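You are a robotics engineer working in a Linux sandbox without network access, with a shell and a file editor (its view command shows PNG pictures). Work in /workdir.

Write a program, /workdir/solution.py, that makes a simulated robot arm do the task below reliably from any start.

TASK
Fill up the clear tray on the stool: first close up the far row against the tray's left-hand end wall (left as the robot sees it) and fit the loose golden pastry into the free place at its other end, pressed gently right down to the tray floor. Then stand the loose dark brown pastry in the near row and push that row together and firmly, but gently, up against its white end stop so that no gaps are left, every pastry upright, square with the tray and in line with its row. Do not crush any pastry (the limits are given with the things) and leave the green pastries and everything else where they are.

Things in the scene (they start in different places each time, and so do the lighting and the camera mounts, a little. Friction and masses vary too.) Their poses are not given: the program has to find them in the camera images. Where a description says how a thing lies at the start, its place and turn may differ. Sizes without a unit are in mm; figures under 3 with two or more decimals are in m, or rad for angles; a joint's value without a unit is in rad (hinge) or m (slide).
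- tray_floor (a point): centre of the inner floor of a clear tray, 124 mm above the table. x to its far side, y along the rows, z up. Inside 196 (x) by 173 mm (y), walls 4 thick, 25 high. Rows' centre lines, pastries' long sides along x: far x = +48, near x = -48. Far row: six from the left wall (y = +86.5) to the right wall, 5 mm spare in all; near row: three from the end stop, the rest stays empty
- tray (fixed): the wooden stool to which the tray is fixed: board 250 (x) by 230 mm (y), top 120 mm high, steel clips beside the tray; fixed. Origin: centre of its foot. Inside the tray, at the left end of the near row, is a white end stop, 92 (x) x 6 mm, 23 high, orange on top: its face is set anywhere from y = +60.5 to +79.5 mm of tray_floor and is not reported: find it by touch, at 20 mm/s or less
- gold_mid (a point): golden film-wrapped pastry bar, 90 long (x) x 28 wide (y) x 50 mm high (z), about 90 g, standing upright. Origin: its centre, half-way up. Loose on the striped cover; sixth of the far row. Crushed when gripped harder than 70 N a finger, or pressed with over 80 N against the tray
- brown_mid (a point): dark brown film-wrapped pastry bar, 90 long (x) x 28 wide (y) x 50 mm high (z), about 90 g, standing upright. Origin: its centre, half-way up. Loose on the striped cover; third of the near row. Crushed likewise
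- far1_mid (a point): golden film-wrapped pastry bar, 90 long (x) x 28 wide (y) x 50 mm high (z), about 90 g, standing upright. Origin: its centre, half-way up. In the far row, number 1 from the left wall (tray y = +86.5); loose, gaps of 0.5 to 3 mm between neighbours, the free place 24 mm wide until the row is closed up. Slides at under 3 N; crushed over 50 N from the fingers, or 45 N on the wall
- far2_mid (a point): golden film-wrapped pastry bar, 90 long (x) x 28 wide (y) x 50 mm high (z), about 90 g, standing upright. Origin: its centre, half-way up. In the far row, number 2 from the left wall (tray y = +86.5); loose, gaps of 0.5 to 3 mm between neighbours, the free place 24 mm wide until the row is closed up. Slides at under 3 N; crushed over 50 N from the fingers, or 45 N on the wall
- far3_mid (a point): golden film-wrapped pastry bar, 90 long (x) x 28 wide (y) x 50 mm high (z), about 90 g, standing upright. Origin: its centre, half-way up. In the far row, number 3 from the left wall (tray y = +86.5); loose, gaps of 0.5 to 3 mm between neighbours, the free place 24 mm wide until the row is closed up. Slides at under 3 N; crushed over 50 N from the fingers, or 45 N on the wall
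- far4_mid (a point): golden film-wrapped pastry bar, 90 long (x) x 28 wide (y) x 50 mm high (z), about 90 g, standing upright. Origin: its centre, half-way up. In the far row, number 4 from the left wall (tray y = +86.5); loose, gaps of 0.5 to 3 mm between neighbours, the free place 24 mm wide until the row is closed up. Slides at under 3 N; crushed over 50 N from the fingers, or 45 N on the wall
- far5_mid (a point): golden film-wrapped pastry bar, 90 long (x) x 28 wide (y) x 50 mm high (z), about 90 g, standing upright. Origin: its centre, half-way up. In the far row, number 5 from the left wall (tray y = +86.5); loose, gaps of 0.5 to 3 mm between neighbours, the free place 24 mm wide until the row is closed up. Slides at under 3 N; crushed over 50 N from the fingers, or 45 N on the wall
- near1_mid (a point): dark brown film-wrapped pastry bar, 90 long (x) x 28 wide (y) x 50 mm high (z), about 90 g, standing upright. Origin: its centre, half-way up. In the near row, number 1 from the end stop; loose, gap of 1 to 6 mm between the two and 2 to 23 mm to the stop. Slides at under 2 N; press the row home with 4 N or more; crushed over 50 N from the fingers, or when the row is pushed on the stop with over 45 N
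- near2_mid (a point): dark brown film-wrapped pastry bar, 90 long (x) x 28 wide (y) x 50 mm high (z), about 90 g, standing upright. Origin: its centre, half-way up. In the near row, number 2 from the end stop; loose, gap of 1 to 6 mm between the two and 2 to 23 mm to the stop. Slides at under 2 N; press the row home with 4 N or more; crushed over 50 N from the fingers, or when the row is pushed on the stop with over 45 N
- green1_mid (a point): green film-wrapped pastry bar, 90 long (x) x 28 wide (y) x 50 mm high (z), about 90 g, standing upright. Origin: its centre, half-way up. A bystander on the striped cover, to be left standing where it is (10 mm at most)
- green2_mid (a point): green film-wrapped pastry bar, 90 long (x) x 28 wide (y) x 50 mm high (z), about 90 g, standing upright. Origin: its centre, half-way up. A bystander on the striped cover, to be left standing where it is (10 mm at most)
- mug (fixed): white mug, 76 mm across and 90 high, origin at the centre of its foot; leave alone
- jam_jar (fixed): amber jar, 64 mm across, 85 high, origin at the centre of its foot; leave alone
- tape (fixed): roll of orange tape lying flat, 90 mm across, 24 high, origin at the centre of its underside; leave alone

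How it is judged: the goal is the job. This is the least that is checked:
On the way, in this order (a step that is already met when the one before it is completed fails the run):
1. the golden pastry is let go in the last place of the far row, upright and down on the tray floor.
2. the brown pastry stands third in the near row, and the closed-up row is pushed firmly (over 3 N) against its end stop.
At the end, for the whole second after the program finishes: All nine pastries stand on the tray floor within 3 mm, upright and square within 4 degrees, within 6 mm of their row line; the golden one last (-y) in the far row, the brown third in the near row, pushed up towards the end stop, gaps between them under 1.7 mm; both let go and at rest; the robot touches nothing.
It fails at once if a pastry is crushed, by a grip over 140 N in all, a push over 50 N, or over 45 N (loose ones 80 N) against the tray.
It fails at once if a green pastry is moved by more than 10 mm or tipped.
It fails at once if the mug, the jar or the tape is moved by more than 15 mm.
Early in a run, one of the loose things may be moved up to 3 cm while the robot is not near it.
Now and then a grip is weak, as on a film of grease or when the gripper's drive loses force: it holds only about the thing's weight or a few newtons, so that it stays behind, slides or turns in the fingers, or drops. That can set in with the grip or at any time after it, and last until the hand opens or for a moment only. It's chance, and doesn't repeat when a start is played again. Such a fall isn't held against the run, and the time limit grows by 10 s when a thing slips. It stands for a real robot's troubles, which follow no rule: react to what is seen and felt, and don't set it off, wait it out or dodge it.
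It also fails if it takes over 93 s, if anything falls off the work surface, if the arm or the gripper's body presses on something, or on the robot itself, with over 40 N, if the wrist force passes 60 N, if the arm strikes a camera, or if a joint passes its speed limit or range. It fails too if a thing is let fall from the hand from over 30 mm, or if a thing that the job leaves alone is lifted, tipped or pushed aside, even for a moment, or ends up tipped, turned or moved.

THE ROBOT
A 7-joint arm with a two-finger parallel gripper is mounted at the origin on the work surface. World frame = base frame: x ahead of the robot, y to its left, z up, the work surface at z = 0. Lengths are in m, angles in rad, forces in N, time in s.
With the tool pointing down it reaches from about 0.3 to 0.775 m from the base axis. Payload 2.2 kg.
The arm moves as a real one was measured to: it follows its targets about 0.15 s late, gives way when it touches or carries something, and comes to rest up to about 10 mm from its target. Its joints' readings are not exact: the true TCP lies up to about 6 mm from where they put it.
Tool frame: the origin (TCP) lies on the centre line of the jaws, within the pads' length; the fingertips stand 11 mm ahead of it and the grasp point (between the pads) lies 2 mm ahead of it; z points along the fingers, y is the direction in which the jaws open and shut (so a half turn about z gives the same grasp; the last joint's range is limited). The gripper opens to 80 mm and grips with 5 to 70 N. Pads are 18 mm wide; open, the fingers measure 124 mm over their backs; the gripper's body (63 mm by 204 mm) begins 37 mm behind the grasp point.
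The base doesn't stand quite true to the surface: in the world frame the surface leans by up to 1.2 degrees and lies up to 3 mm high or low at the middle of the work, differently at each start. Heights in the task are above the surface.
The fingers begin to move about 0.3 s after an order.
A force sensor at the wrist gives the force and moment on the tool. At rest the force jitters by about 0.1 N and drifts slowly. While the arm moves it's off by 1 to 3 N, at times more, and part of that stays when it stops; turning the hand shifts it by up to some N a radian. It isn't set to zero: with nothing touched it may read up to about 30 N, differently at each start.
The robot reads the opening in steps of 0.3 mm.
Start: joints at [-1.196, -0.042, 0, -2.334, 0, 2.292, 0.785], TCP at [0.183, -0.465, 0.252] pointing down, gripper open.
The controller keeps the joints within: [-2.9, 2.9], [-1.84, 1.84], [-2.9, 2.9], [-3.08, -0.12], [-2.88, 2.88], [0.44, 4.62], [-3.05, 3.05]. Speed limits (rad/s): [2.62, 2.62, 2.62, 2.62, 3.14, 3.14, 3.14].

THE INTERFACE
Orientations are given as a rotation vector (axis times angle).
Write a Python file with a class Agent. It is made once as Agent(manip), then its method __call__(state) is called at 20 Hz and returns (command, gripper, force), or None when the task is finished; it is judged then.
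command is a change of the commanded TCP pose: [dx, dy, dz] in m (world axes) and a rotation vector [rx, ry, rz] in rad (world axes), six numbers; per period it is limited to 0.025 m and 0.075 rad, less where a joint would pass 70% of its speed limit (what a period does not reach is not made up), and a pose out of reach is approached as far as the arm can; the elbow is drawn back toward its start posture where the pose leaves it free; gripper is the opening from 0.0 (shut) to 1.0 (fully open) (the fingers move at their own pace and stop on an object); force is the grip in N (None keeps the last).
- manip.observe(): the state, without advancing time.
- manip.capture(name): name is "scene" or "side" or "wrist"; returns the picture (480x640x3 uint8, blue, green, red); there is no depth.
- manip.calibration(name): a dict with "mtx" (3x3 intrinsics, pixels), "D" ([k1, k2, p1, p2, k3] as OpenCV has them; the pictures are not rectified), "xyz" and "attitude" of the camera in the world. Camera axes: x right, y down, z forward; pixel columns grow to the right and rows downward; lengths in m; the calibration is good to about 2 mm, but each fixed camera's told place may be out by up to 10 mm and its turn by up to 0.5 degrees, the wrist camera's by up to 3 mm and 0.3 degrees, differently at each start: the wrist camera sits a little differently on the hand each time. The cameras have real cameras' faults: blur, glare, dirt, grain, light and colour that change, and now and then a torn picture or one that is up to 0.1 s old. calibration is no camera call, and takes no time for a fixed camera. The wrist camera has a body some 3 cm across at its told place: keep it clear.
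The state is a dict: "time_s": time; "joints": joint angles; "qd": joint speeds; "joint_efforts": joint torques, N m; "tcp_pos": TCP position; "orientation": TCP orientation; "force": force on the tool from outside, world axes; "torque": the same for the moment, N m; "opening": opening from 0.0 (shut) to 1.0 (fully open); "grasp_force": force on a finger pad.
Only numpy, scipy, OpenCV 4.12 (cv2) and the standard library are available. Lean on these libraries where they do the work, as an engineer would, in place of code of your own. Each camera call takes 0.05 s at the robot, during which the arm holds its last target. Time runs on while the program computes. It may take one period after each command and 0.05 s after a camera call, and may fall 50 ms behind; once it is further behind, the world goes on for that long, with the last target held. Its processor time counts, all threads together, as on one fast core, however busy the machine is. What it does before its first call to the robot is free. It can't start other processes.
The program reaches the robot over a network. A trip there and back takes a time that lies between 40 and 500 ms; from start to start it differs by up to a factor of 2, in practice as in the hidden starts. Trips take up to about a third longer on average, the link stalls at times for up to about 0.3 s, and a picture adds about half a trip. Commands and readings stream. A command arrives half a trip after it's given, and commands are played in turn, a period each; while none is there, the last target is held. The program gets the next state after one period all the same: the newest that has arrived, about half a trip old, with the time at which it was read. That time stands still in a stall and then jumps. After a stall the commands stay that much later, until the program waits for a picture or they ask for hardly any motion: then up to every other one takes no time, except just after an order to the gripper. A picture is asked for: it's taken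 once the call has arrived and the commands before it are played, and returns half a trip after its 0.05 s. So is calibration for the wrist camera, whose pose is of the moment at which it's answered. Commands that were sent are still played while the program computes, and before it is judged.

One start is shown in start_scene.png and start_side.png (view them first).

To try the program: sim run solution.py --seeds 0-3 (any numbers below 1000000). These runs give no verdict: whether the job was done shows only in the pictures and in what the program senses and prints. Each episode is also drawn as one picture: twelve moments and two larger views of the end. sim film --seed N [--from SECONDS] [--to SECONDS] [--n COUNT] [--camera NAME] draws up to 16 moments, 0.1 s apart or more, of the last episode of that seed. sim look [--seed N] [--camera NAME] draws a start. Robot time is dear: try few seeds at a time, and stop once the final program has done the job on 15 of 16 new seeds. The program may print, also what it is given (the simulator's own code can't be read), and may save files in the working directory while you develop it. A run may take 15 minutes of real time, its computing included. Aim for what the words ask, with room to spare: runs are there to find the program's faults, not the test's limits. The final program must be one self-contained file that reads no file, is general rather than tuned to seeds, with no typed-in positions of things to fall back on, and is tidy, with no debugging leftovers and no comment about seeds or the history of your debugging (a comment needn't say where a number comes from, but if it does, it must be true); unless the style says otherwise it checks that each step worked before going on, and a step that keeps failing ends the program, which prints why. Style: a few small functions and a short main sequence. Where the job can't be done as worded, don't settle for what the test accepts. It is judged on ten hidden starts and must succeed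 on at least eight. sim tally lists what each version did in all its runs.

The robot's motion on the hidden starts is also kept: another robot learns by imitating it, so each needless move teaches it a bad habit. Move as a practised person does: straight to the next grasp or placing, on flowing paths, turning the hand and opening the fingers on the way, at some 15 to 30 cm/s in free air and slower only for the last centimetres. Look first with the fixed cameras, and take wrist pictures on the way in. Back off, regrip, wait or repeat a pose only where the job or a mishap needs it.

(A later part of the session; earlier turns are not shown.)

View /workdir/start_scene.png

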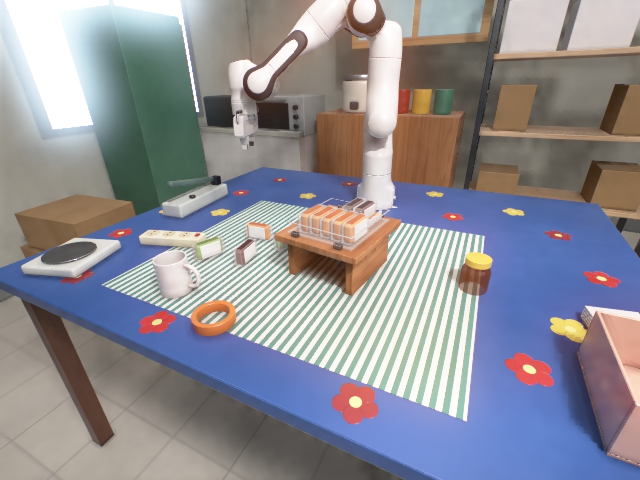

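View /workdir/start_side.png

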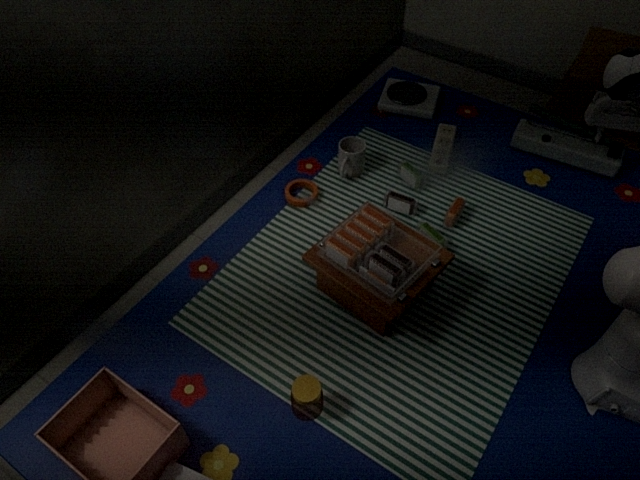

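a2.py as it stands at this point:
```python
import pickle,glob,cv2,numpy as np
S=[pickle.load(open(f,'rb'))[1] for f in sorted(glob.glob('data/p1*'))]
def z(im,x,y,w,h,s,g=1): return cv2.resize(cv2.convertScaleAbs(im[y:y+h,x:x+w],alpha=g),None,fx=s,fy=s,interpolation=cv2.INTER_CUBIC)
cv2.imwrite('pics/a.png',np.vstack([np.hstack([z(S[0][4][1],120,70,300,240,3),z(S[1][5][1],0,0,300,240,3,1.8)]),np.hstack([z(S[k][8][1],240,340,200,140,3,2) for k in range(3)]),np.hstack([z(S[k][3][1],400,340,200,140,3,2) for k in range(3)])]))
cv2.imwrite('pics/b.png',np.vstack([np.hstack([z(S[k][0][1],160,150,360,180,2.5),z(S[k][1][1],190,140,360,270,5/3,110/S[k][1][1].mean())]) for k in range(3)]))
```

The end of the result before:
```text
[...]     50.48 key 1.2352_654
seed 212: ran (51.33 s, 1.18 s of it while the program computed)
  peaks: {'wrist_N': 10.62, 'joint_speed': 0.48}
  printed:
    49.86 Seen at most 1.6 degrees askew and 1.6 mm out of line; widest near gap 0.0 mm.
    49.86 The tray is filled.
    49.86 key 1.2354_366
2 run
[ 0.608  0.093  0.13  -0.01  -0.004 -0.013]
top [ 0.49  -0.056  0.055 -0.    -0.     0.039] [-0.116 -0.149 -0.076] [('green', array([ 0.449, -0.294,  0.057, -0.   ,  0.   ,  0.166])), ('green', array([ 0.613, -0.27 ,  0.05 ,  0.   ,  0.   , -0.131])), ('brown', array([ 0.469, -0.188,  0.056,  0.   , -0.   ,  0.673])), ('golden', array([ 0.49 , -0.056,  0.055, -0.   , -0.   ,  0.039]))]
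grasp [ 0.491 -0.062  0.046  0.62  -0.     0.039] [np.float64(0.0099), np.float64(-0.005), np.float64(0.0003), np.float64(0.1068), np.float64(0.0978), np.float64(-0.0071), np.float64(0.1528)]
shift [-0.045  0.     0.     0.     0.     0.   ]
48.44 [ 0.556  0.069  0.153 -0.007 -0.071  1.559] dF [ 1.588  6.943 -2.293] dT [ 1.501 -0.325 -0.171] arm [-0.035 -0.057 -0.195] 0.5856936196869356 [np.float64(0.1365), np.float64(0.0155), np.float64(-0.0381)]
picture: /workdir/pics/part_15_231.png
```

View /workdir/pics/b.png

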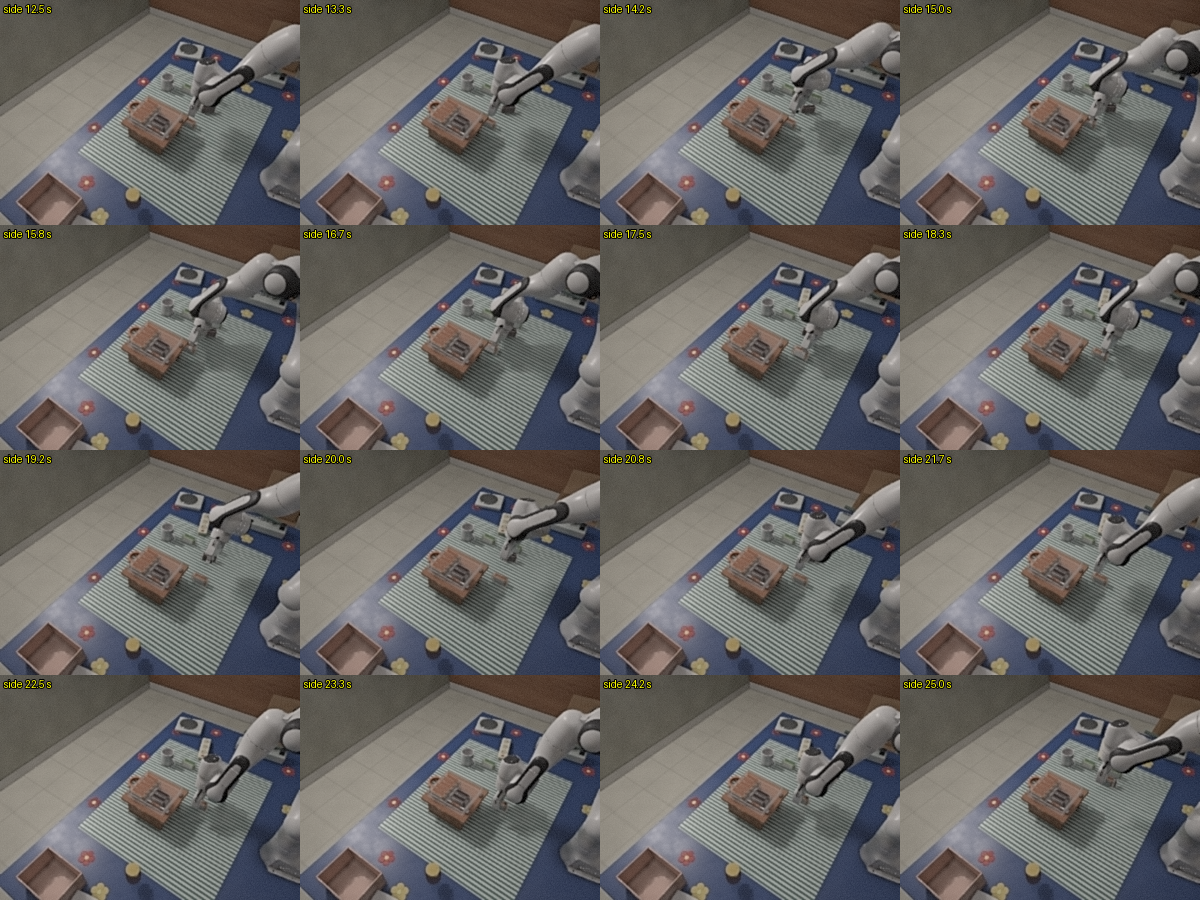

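```bash
cd /workdir && cp solution.py v16.py; sim run solution.py --seeds 232-235 | sed 's/peaks (.*limit)/peaks/'
```

```text
seed 232: ran (42.45 s, 0.82 s of it while the program computed)
  peaks: {'wrist_N': 10.04, 'joint_speed': 0.47}
  printed:
    Seen at most 1.7 degrees askew and 1.9 mm out of line; widest near gap 0.1 mm.
    The tray is filled.
seed 233: ran (42.71 s, 0.82 s of it while the program computed)
  peaks: {'wrist_N': 10.72, 'joint_speed': 0.52}
  printed:
    Seen at most 1.3 degrees askew and 2.1 mm out of line; widest near gap 0.3 mm.
    The tray is filled.
seed 234: ran (43.52 s, 0.84 s of it while the program computed)
  peaks: {'wrist_N': 10.74, 'joint_speed': 0.4}
  printed:
    Seen at most 1.3 degrees askew and 2.5 mm out of line; widest near gap 0.4 mm.
    The tray is filled.
seed 235: ran (41.8 s, 0.83 s of it while the program computed)
  peaks: {'wrist_N': 10.75, 'joint_speed': 0.41}
  printed:
    Seen at most 0.6 degrees askew and 3.4 mm out of line; widest near gap 0.3 mm.
    The tray is filled.
seed 232 drawn, picture: /workdir/pics/film_138_232.png
seed 233 drawn, picture: /workdir/pics/film_138_233.png
seed 234 drawn, picture: /workdir/pics/film_138_234.png
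seed 235 drawn, picture: /workdir/pics/film_138_235.png
4 run
```

```bash
cd /workdir && sim run solution.py --seeds 236-239 | sed 's/peaks (.*limit)/peaks/'
```

```text
seed 236: ran (46.12 s, 0.93 s of it while the program computed)
  peaks: {'wrist_N': 10.54, 'joint_speed': 0.41}
  printed:
    The golden pastry slipped or would not go in.
    Seen at most 1.6 degrees askew and 3.6 mm out of line; widest near gap 0.4 mm.
    The tray is filled.
seed 237: ran (41.83 s, 0.84 s of it while the program computed)
  peaks: {'wrist_N': 10.62, 'joint_speed': 0.3}
  printed:
    Seen at most 0.5 degrees askew and 2.7 mm out of line; widest near gap 0.1 mm.
    The tray is filled.
seed 238: ran (44.41 s, 0.78 s of it while the program computed)
  peaks: {'wrist_N': 12.08, 'joint_speed': 0.31}
  printed:
    Seen at most 0.9 degrees askew and 2.8 mm out of line; widest near gap 0.2 mm.
    The tray is filled.
seed 239: ran (48.38 s, 0.99 s of it while the program computed)
  peaks: {'wrist_N': 10.75, 'joint_speed': 0.37}
  printed:
    Seen at most 0.5 degrees askew and 3.5 mm out of line; widest near gap 0.0 mm.
    The tray is filled.
seed 236 drawn, picture: /workdir/pics/film_142_236.png
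seed 237 drawn, picture: /workdir/pics/film_142_237.png
seed 238 drawn, picture: /workdir/pics/film_142_238.png
seed 239 drawn, picture: /workdir/pics/film_142_239.png
4 run
```

```bash
cd /workdir && sim run solution.py --seeds 240-243 | sed 's/peaks (.*limit)/peaks/'
```

```text
seed 240: ran (45.48 s, 0.82 s of it while the program computed)
  peaks: {'wrist_N': 12.9, 'joint_speed': 0.3}
  printed:
    Seen at most 1.9 degrees askew and 2.1 mm out of line; widest near gap 0.2 mm.
    The tray is filled.
seed 241: ran (44.15 s, 0.8 s of it while the program computed)
  peaks: {'wrist_N': 10.37, 'joint_speed': 0.32}
  printed:
    Seen at most 0.4 degrees askew and 1.3 mm out of line; widest near gap 0.5 mm.
    The tray is filled.
seed 242: ran (46.91 s, 0.96 s of it while the program computed)
  peaks: {'wrist_N': 10.58, 'joint_speed': 0.44}
  printed:
    Seen at most 0.4 degrees askew and 3.1 mm out of line; widest near gap 0.3 mm.
    The tray is filled.
seed 243: ran (43.74 s, 0.86 s of it while the program computed)
  peaks: {'wrist_N': 10.74, 'joint_speed': 0.3}
  printed:
    Seen at most 0.7 degrees askew and 2.2 mm out of line; widest near gap 0.7 mm.
    The tray is filled.
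seed 240 drawn, picture: /workdir/pics/film_146_240.png
seed 241 drawn, picture: /workdir/pics/film_146_241.png
seed 242 drawn, picture: /workdir/pics/film_146_242.png
seed 243 drawn, picture: /workdir/pics/film_146_243.png
4 run
```

```bash
cd /workdir && sim run solution.py --seeds 244-247 | sed 's/peaks (.*limit)/peaks/'
```

```text
seed 244: ran (49.73 s, 1.25 s of it while the program computed)
  peaks: {'wrist_N': 10.82, 'joint_speed': 0.46}
  printed:
    Seen at most 0.5 degrees askew and 2.3 mm out of line; widest near gap 0.2 mm.
    The tray is filled.
seed 245: ran (44.92 s, 0.95 s of it while the program computed)
  peaks: {'wrist_N': 11.67, 'joint_speed': 0.47}
  printed:
    Seen at most 0.7 degrees askew and 2.6 mm out of line; widest near gap 0.0 mm.
    The tray is filled.
seed 246: ran (50.51 s, 1.07 s of it while the program computed)
  peaks: {'wrist_N': 10.25, 'joint_speed': 0.44}
  printed:
    Seen at most 0.5 degrees askew and 1.2 mm out of line; widest near gap 0.8 mm.
    The tray is filled.
seed 247: ran (43.09 s, 0.92 s of it while the program computed)
  peaks: {'wrist_N': 11.09, 'joint_speed': 0.45}
  printed:
    Seen at most 1.3 degrees askew and 1.1 mm out of line; widest near gap 0.1 mm.
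    The tray is filled.
seed 244 drawn, picture: /workdir/pics/film_150_244.png
seed 245 drawn, picture: /workdir/pics/film_150_245.png
seed 246 drawn, picture: /workdir/pics/film_150_246.png
seed 247 drawn, picture: /workdir/pics/film_150_247.png
4 run
```

```bash
cd /workdir && cmp solution.py v16.py && python3 - <<'E'
import cv2,glob,numpy as np
W=[];D=[]
for s in range(232,248):
    im=cv2.imread(glob.glob('pics/film_*_%d.png'%s)[0])
    w=im[675:1030,40:520].copy(); cv2.putText(w,str(s),(5,25),0,.9,(0,0,0),2); W.append(w)
    a=im[80:170,40:180]; b=im[450+80:450+170,940:1080]
    d=cv2.resize(np.hstack([a,b]),None,fx=1.72,fy=1.72,interpolation=cv2.INTER_CUBIC); cv2.putText(d,str(s),(5,20),0,.7,(0,255,255),2); D.append(d)
g=lambda L:np.vstack([np.hstack(L[i:i+4]) for i in range(0,16,4)])
cv2.imwrite('pics/a.png',g(W)); cv2.imwrite('pics/b.png',g(D))
E
for s in 236 239 242 244 246; do sim film --seed $s --from 12 --to 40 --n 16 --camera wrist >/dev/null; cp pics/$(ls -t pics | head -1) /tmp/w$s.png; done
python3 - <<'E'
import cv2,numpy as np
R=[]
for s in (236,239,242,244,246):
    im=cv2.imread('/tmp/w%d.png'%s); t=[cv2.resize(im[r*225:r*225+225,c*300:c*300+300],(240,180),interpolation=cv2.INTER_AREA) for r in range(4) for c in range(4)]
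    R+=[np.hstack(t[:8]),np.hstack(t[8:])]
cv2.imwrite('/workdir/pics/c.png',np.vstack(R))
E
sim tally | tail -30
```

View /workdir/pics/a.png

View /workdir/pics/b.png

View /workdir/pics/c.png

```text
versions 1-25: 105 runs
version 26, solution.py: 4 runs, on seeds 212-215; peak wrist force 13 N, highest fall 7 mm, largest shift of a thing to be left alone 0 mm
version 27, dev.py: 1 runs, on seeds 213; peak wrist force 10 N, highest fall 5 mm, largest shift of a thing to be left alone 0 mm
version 28, dev.py: 1 runs, on seeds 213; peak wrist force 11 N, highest fall 6 mm, largest shift of a thing to be left alone 0 mm
version 29, solution.py: 8 runs, on seeds 216-223; peak wrist force 13 N, highest fall 10 mm, largest shift of a thing to be left alone 2 mm
version 30, dev.py: 1 runs, on seeds 223; peak wrist force 11 N, highest fall 5 mm, largest shift of a thing to be left alone 0 mm
version 31, solution.py: 4 runs, on seeds 224-227; peak wrist force 11 N, highest fall 10 mm, largest shift of a thing to be left alone 0 mm
version 32, dev.py: 1 runs, on seeds 227; peak wrist force 11 N, highest fall 5 mm, largest shift of a thing to be left alone 0 mm
version 33, dev.py: 2 runs, on seeds 227,231; peak wrist force 24 N, highest fall 3 mm, largest shift of a thing to be left alone 0 mm
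version 34, dev.py: 1 runs, on seeds 224; peak wrist force 10 N, highest fall 6 mm, largest shift of a thing to be left alone 0 mm
version 35, solution.py: 4 runs, on seeds 228-231; peak wrist force 25 N, highest fall 9 mm, largest shift of a thing to be left alone 0 mm
version 36, dev.py: 2 runs, on seeds 212,231; peak wrist force 12 N, highest fall 10 mm, largest shift of a thing to be left alone 0 mm
version 37, solution.py as it stands: 16 runs, on seeds 232-247; peak wrist force 13 N, highest fall 11 mm, largest shift of a thing to be left alone 0 mm
```

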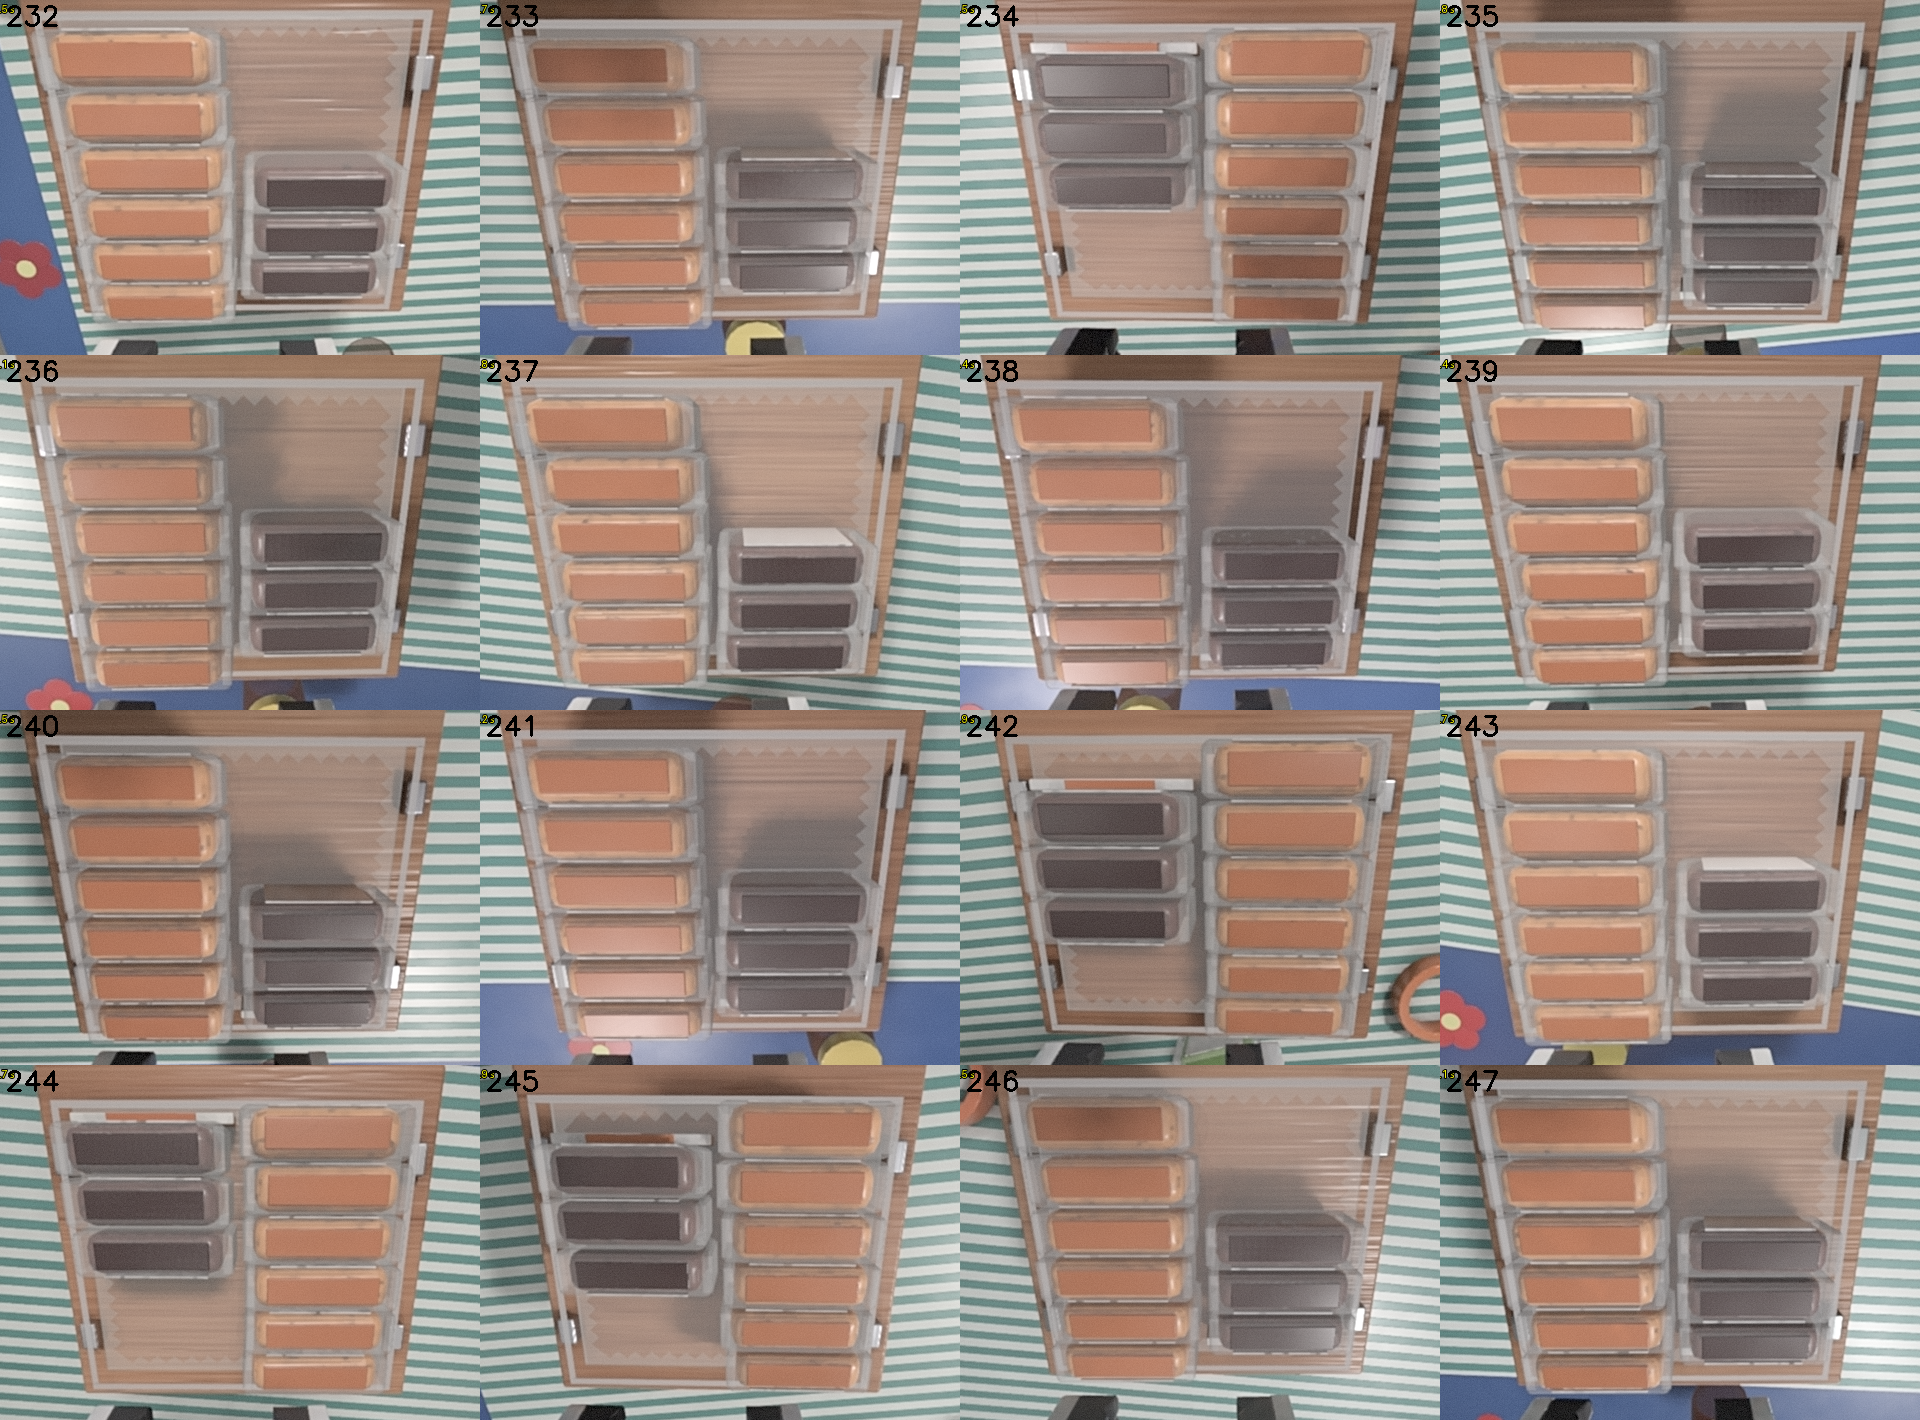

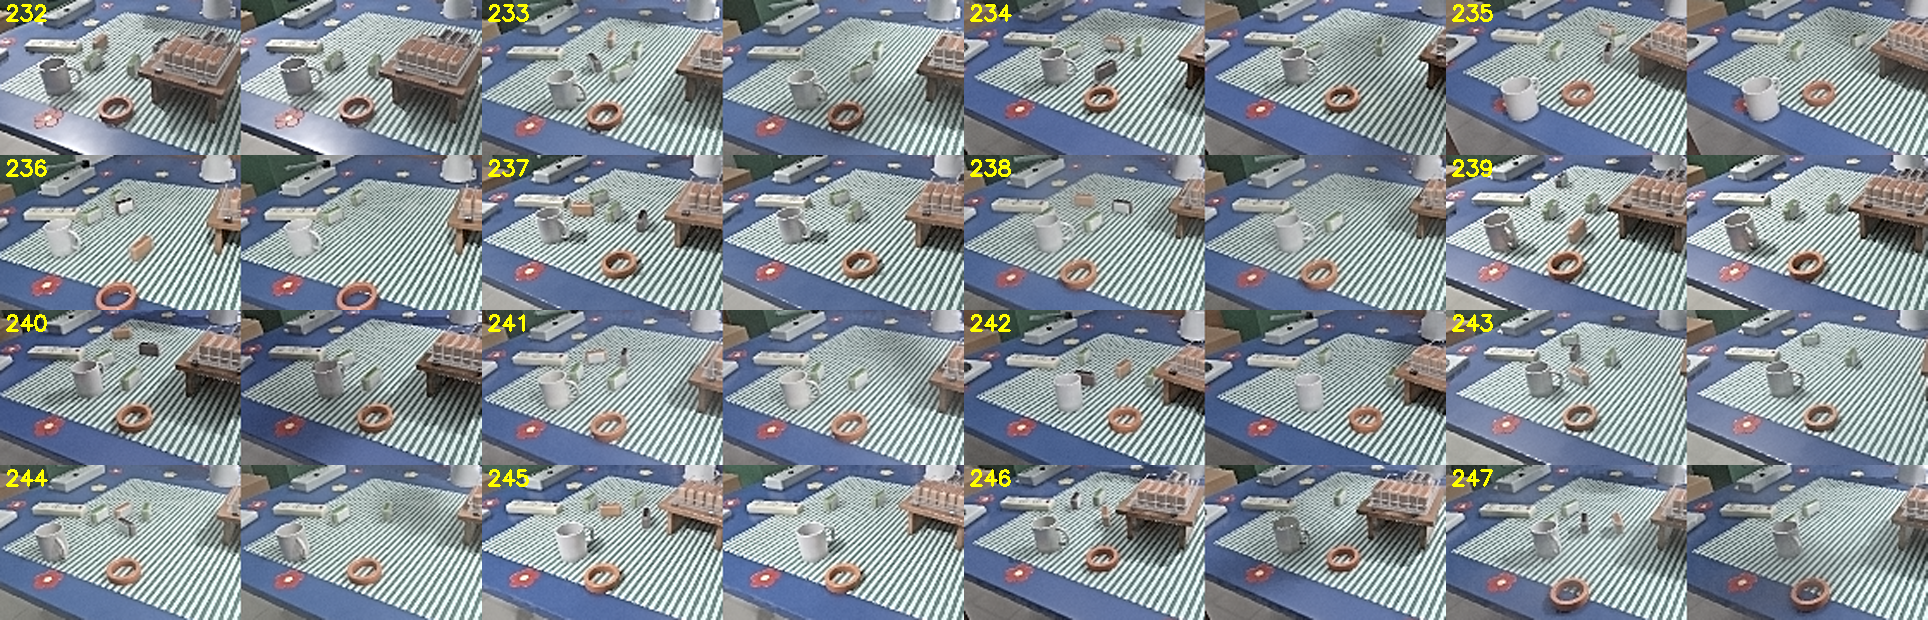

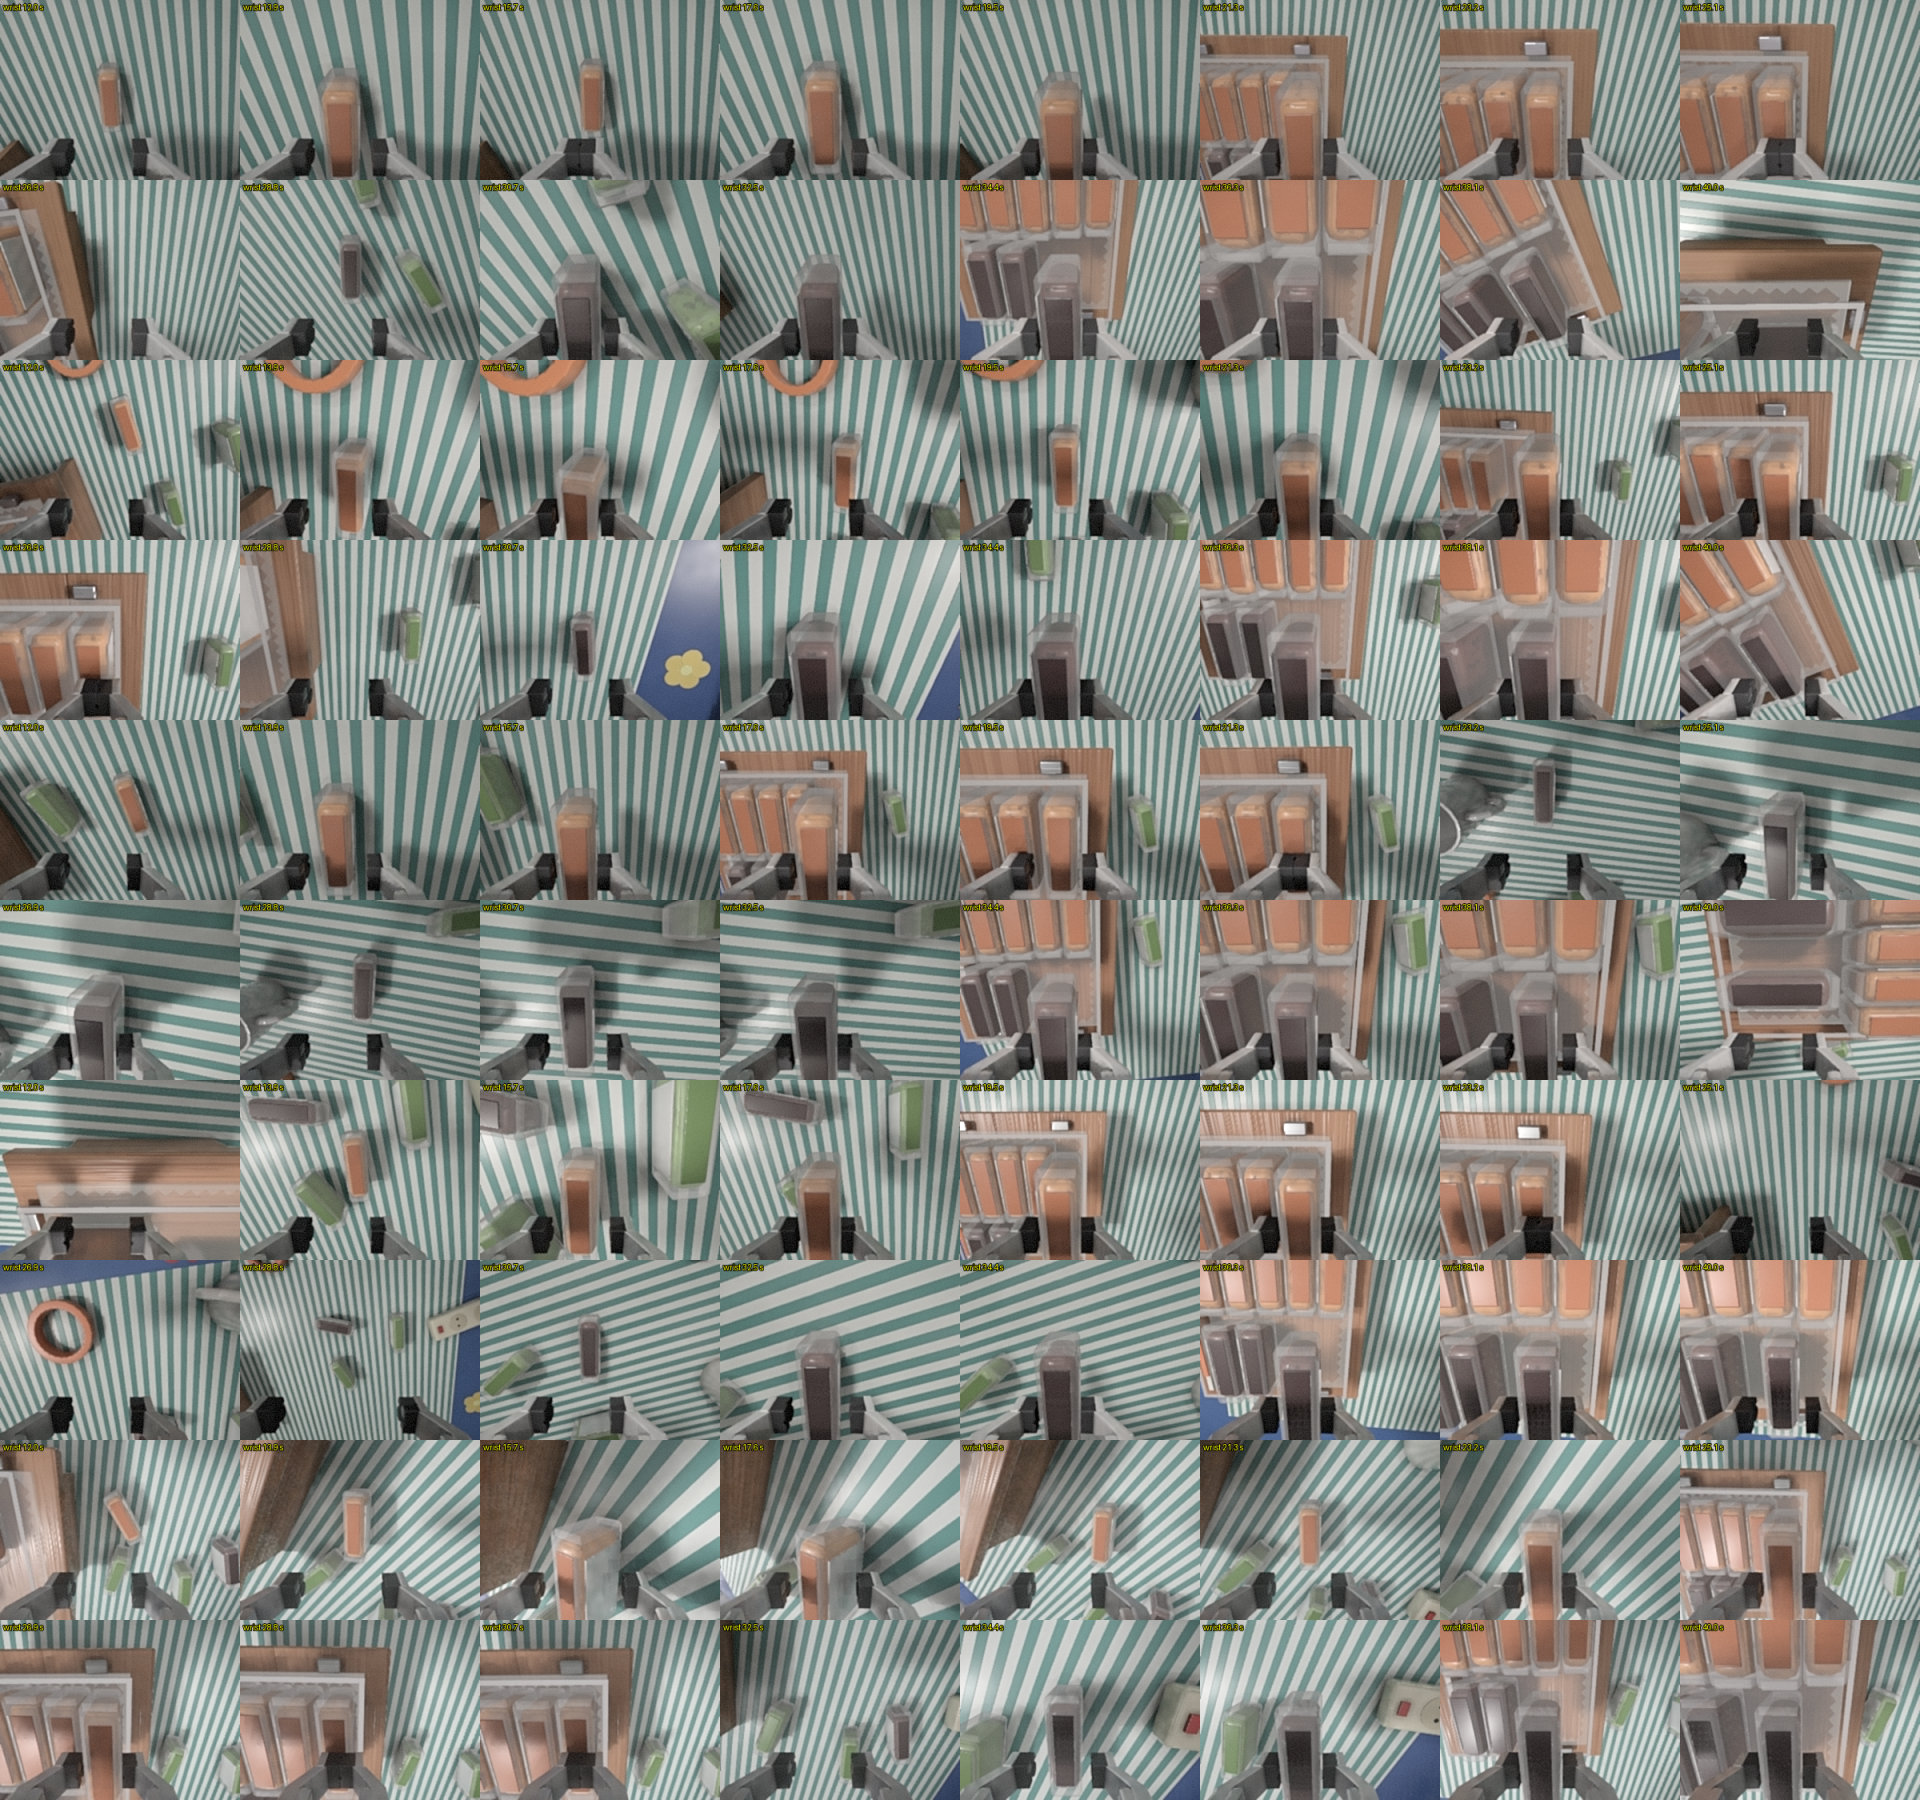

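```bash
cd /workdir && grep -n -i "seed\|debug\|open(\|todo" solution.py; grep -n "print(" solution.py; awk 'length>120' solution.py; wc -l solution.py; sed -n '/^# -* the job/,$p' solution.py; cmp solution.py v16.py && echo unchanged
```

```text
912:        print(f"The {name} pastry slipped or would not go in.")
959:    print(f"Seen at most {skew:.1f} degrees askew and {offset:.1f} mm out of line; widest near gap {gap:.1f} mm.")
1035:    print("The tray is filled.")
1048:            print(f"Stopped: {failure}.")
1049 solution.py
# ---------------------------------------------------------------- the job

def close_far_row(robot, tray):
    face = LAST_PLACE_Y + WIDTH / 2
    _, leaving = yield from push_row(robot, tray, ROW_X, -WALL_Y + 0.013, 0, (face, face), "close up the far row")
    return leaving


def fit_golden(robot, scene, leaving):
    """The fingers cannot follow the pastry into its place: it is let go just short of the floor and pressed down."""
    above, inside = (ROW_X + 0.0005, LAST_PLACE_Y - 0.0005), (ROW_X + 0.0005, LAST_PLACE_Y + 0.0007)
    yield from deliver(robot, scene, "golden", above, inside, HEIGHT + 0.004, ((0, -0.002), (-0.001, 0.0015)), leaving)
    yield from robot.set_jaws(SLACK)
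    offset = yield from measure_offset(robot, scene.tray)
    return (yield from press_down(robot, scene.tray, offset))


def stand_brown(robot, scene, face, leaving):
    """Stand the brown pastry in the near row, a finger's thickness from its neighbour; return its free face's y."""
    y = face - FINGER_ROOM - WIDTH / 2
    above, inside = (-ROW_X - 0.002, y), (-ROW_X - 0.001, y)
    yield from deliver(robot, scene, "brown", above, inside, 0, ((-0.003, -0.002), (0.003, 0)), leaving)
    if robot.opening() < SLACK:
        robot.grip = LIGHT_GRIP
        yield from robot.press(-axis(scene.tray, 2), 0.01, 2.5)
        robot.ease()
        yield from robot.set_jaws(SLACK)
    return y - WIDTH / 2, [(robot.goal + pose(z=0.035), 0.12)]


def close_near_row(robot, tray, face, free_run, leaving=()):
    x = -ROW_X - 0.003      # keeps the back of a finger clear of the far row
    gap_y = max(face - FINGER_HALF - 0.005, -WALL_Y + 0.012)
    return (yield from push_row(robot, tray, x, gap_y, free_run, STOP_Y - 3 * WIDTH, "push the near row home", leaving))


def check_tray(robot, tray, face, leaving):
    """See that all is as it should be; if not, slide the golden pastry into line or push the near row again."""
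    for tries_left in (2, 1, 0):
        faults, offset = yield from inspect(robot, tray, face, leaving)
        if not faults:
            return
        if not tries_left:
            raise Failure(" and ".join(faults))
        if abs(offset) > 0.005:
            robot.jaws, over = 0.0, compose(tray, pose(ROW_X + offset, LAST_PLACE_Y - 0.004, HEIGHT + TIP + 0.006))
            yield from robot.move((over + pose(z=0.03), FAST), (over, SLOW))
            leaving = yield from press_down(robot, tray, offset)
        else:
            face, leaving = yield from close_near_row(robot, tray, face, 0)


def fill_tray(robot):
    rough = locate_stool(robot.manip)
    robot.calibrate()
    yield from robot.move((pose(0.56, -0.33, 0.37, yaw=-1.45), FAST))      # sees the cover, on the way to the stool
    cover = yield from robot.look()
    cover.xyz += [0.002, 0.008, 0]      # close looks find things this far from where they seem to be from here
    tray, near_face = yield from measure_tray(robot, rough)
    leaving = yield from close_far_row(robot, tray)

    mug = find_mug(cover, (0.6, -0.23), (0.28, 0.26))
    scene = SimpleNamespace(tray=tray, mug=mug, pastries=[], snags=[], slipped=set())
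    note_pastries(scene, cover, (0.53, -0.23), (0.25, 0.27), "golden", "brown")
    leaving = yield from fit_golden(robot, scene, leaving)
    face, leaving = yield from stand_brown(robot, scene, near_face, leaving)
    face, leaving = yield from close_near_row(robot, scene.tray, face, FINGER_ROOM, leaving)
    yield from check_tray(robot, scene.tray, face, leaving)
    print("The tray is filled.")


class Agent:
    def __init__(self, manip):
        self.robot = Robot(manip)
        self.job = fill_tray(self.robot)

    def __call__(self, state):
        self.robot.state = state
        try:
            return next(self.job, None)
        except Failure as failure:
            print(f"Stopped: {failure}.")
            return None
unchanged
```

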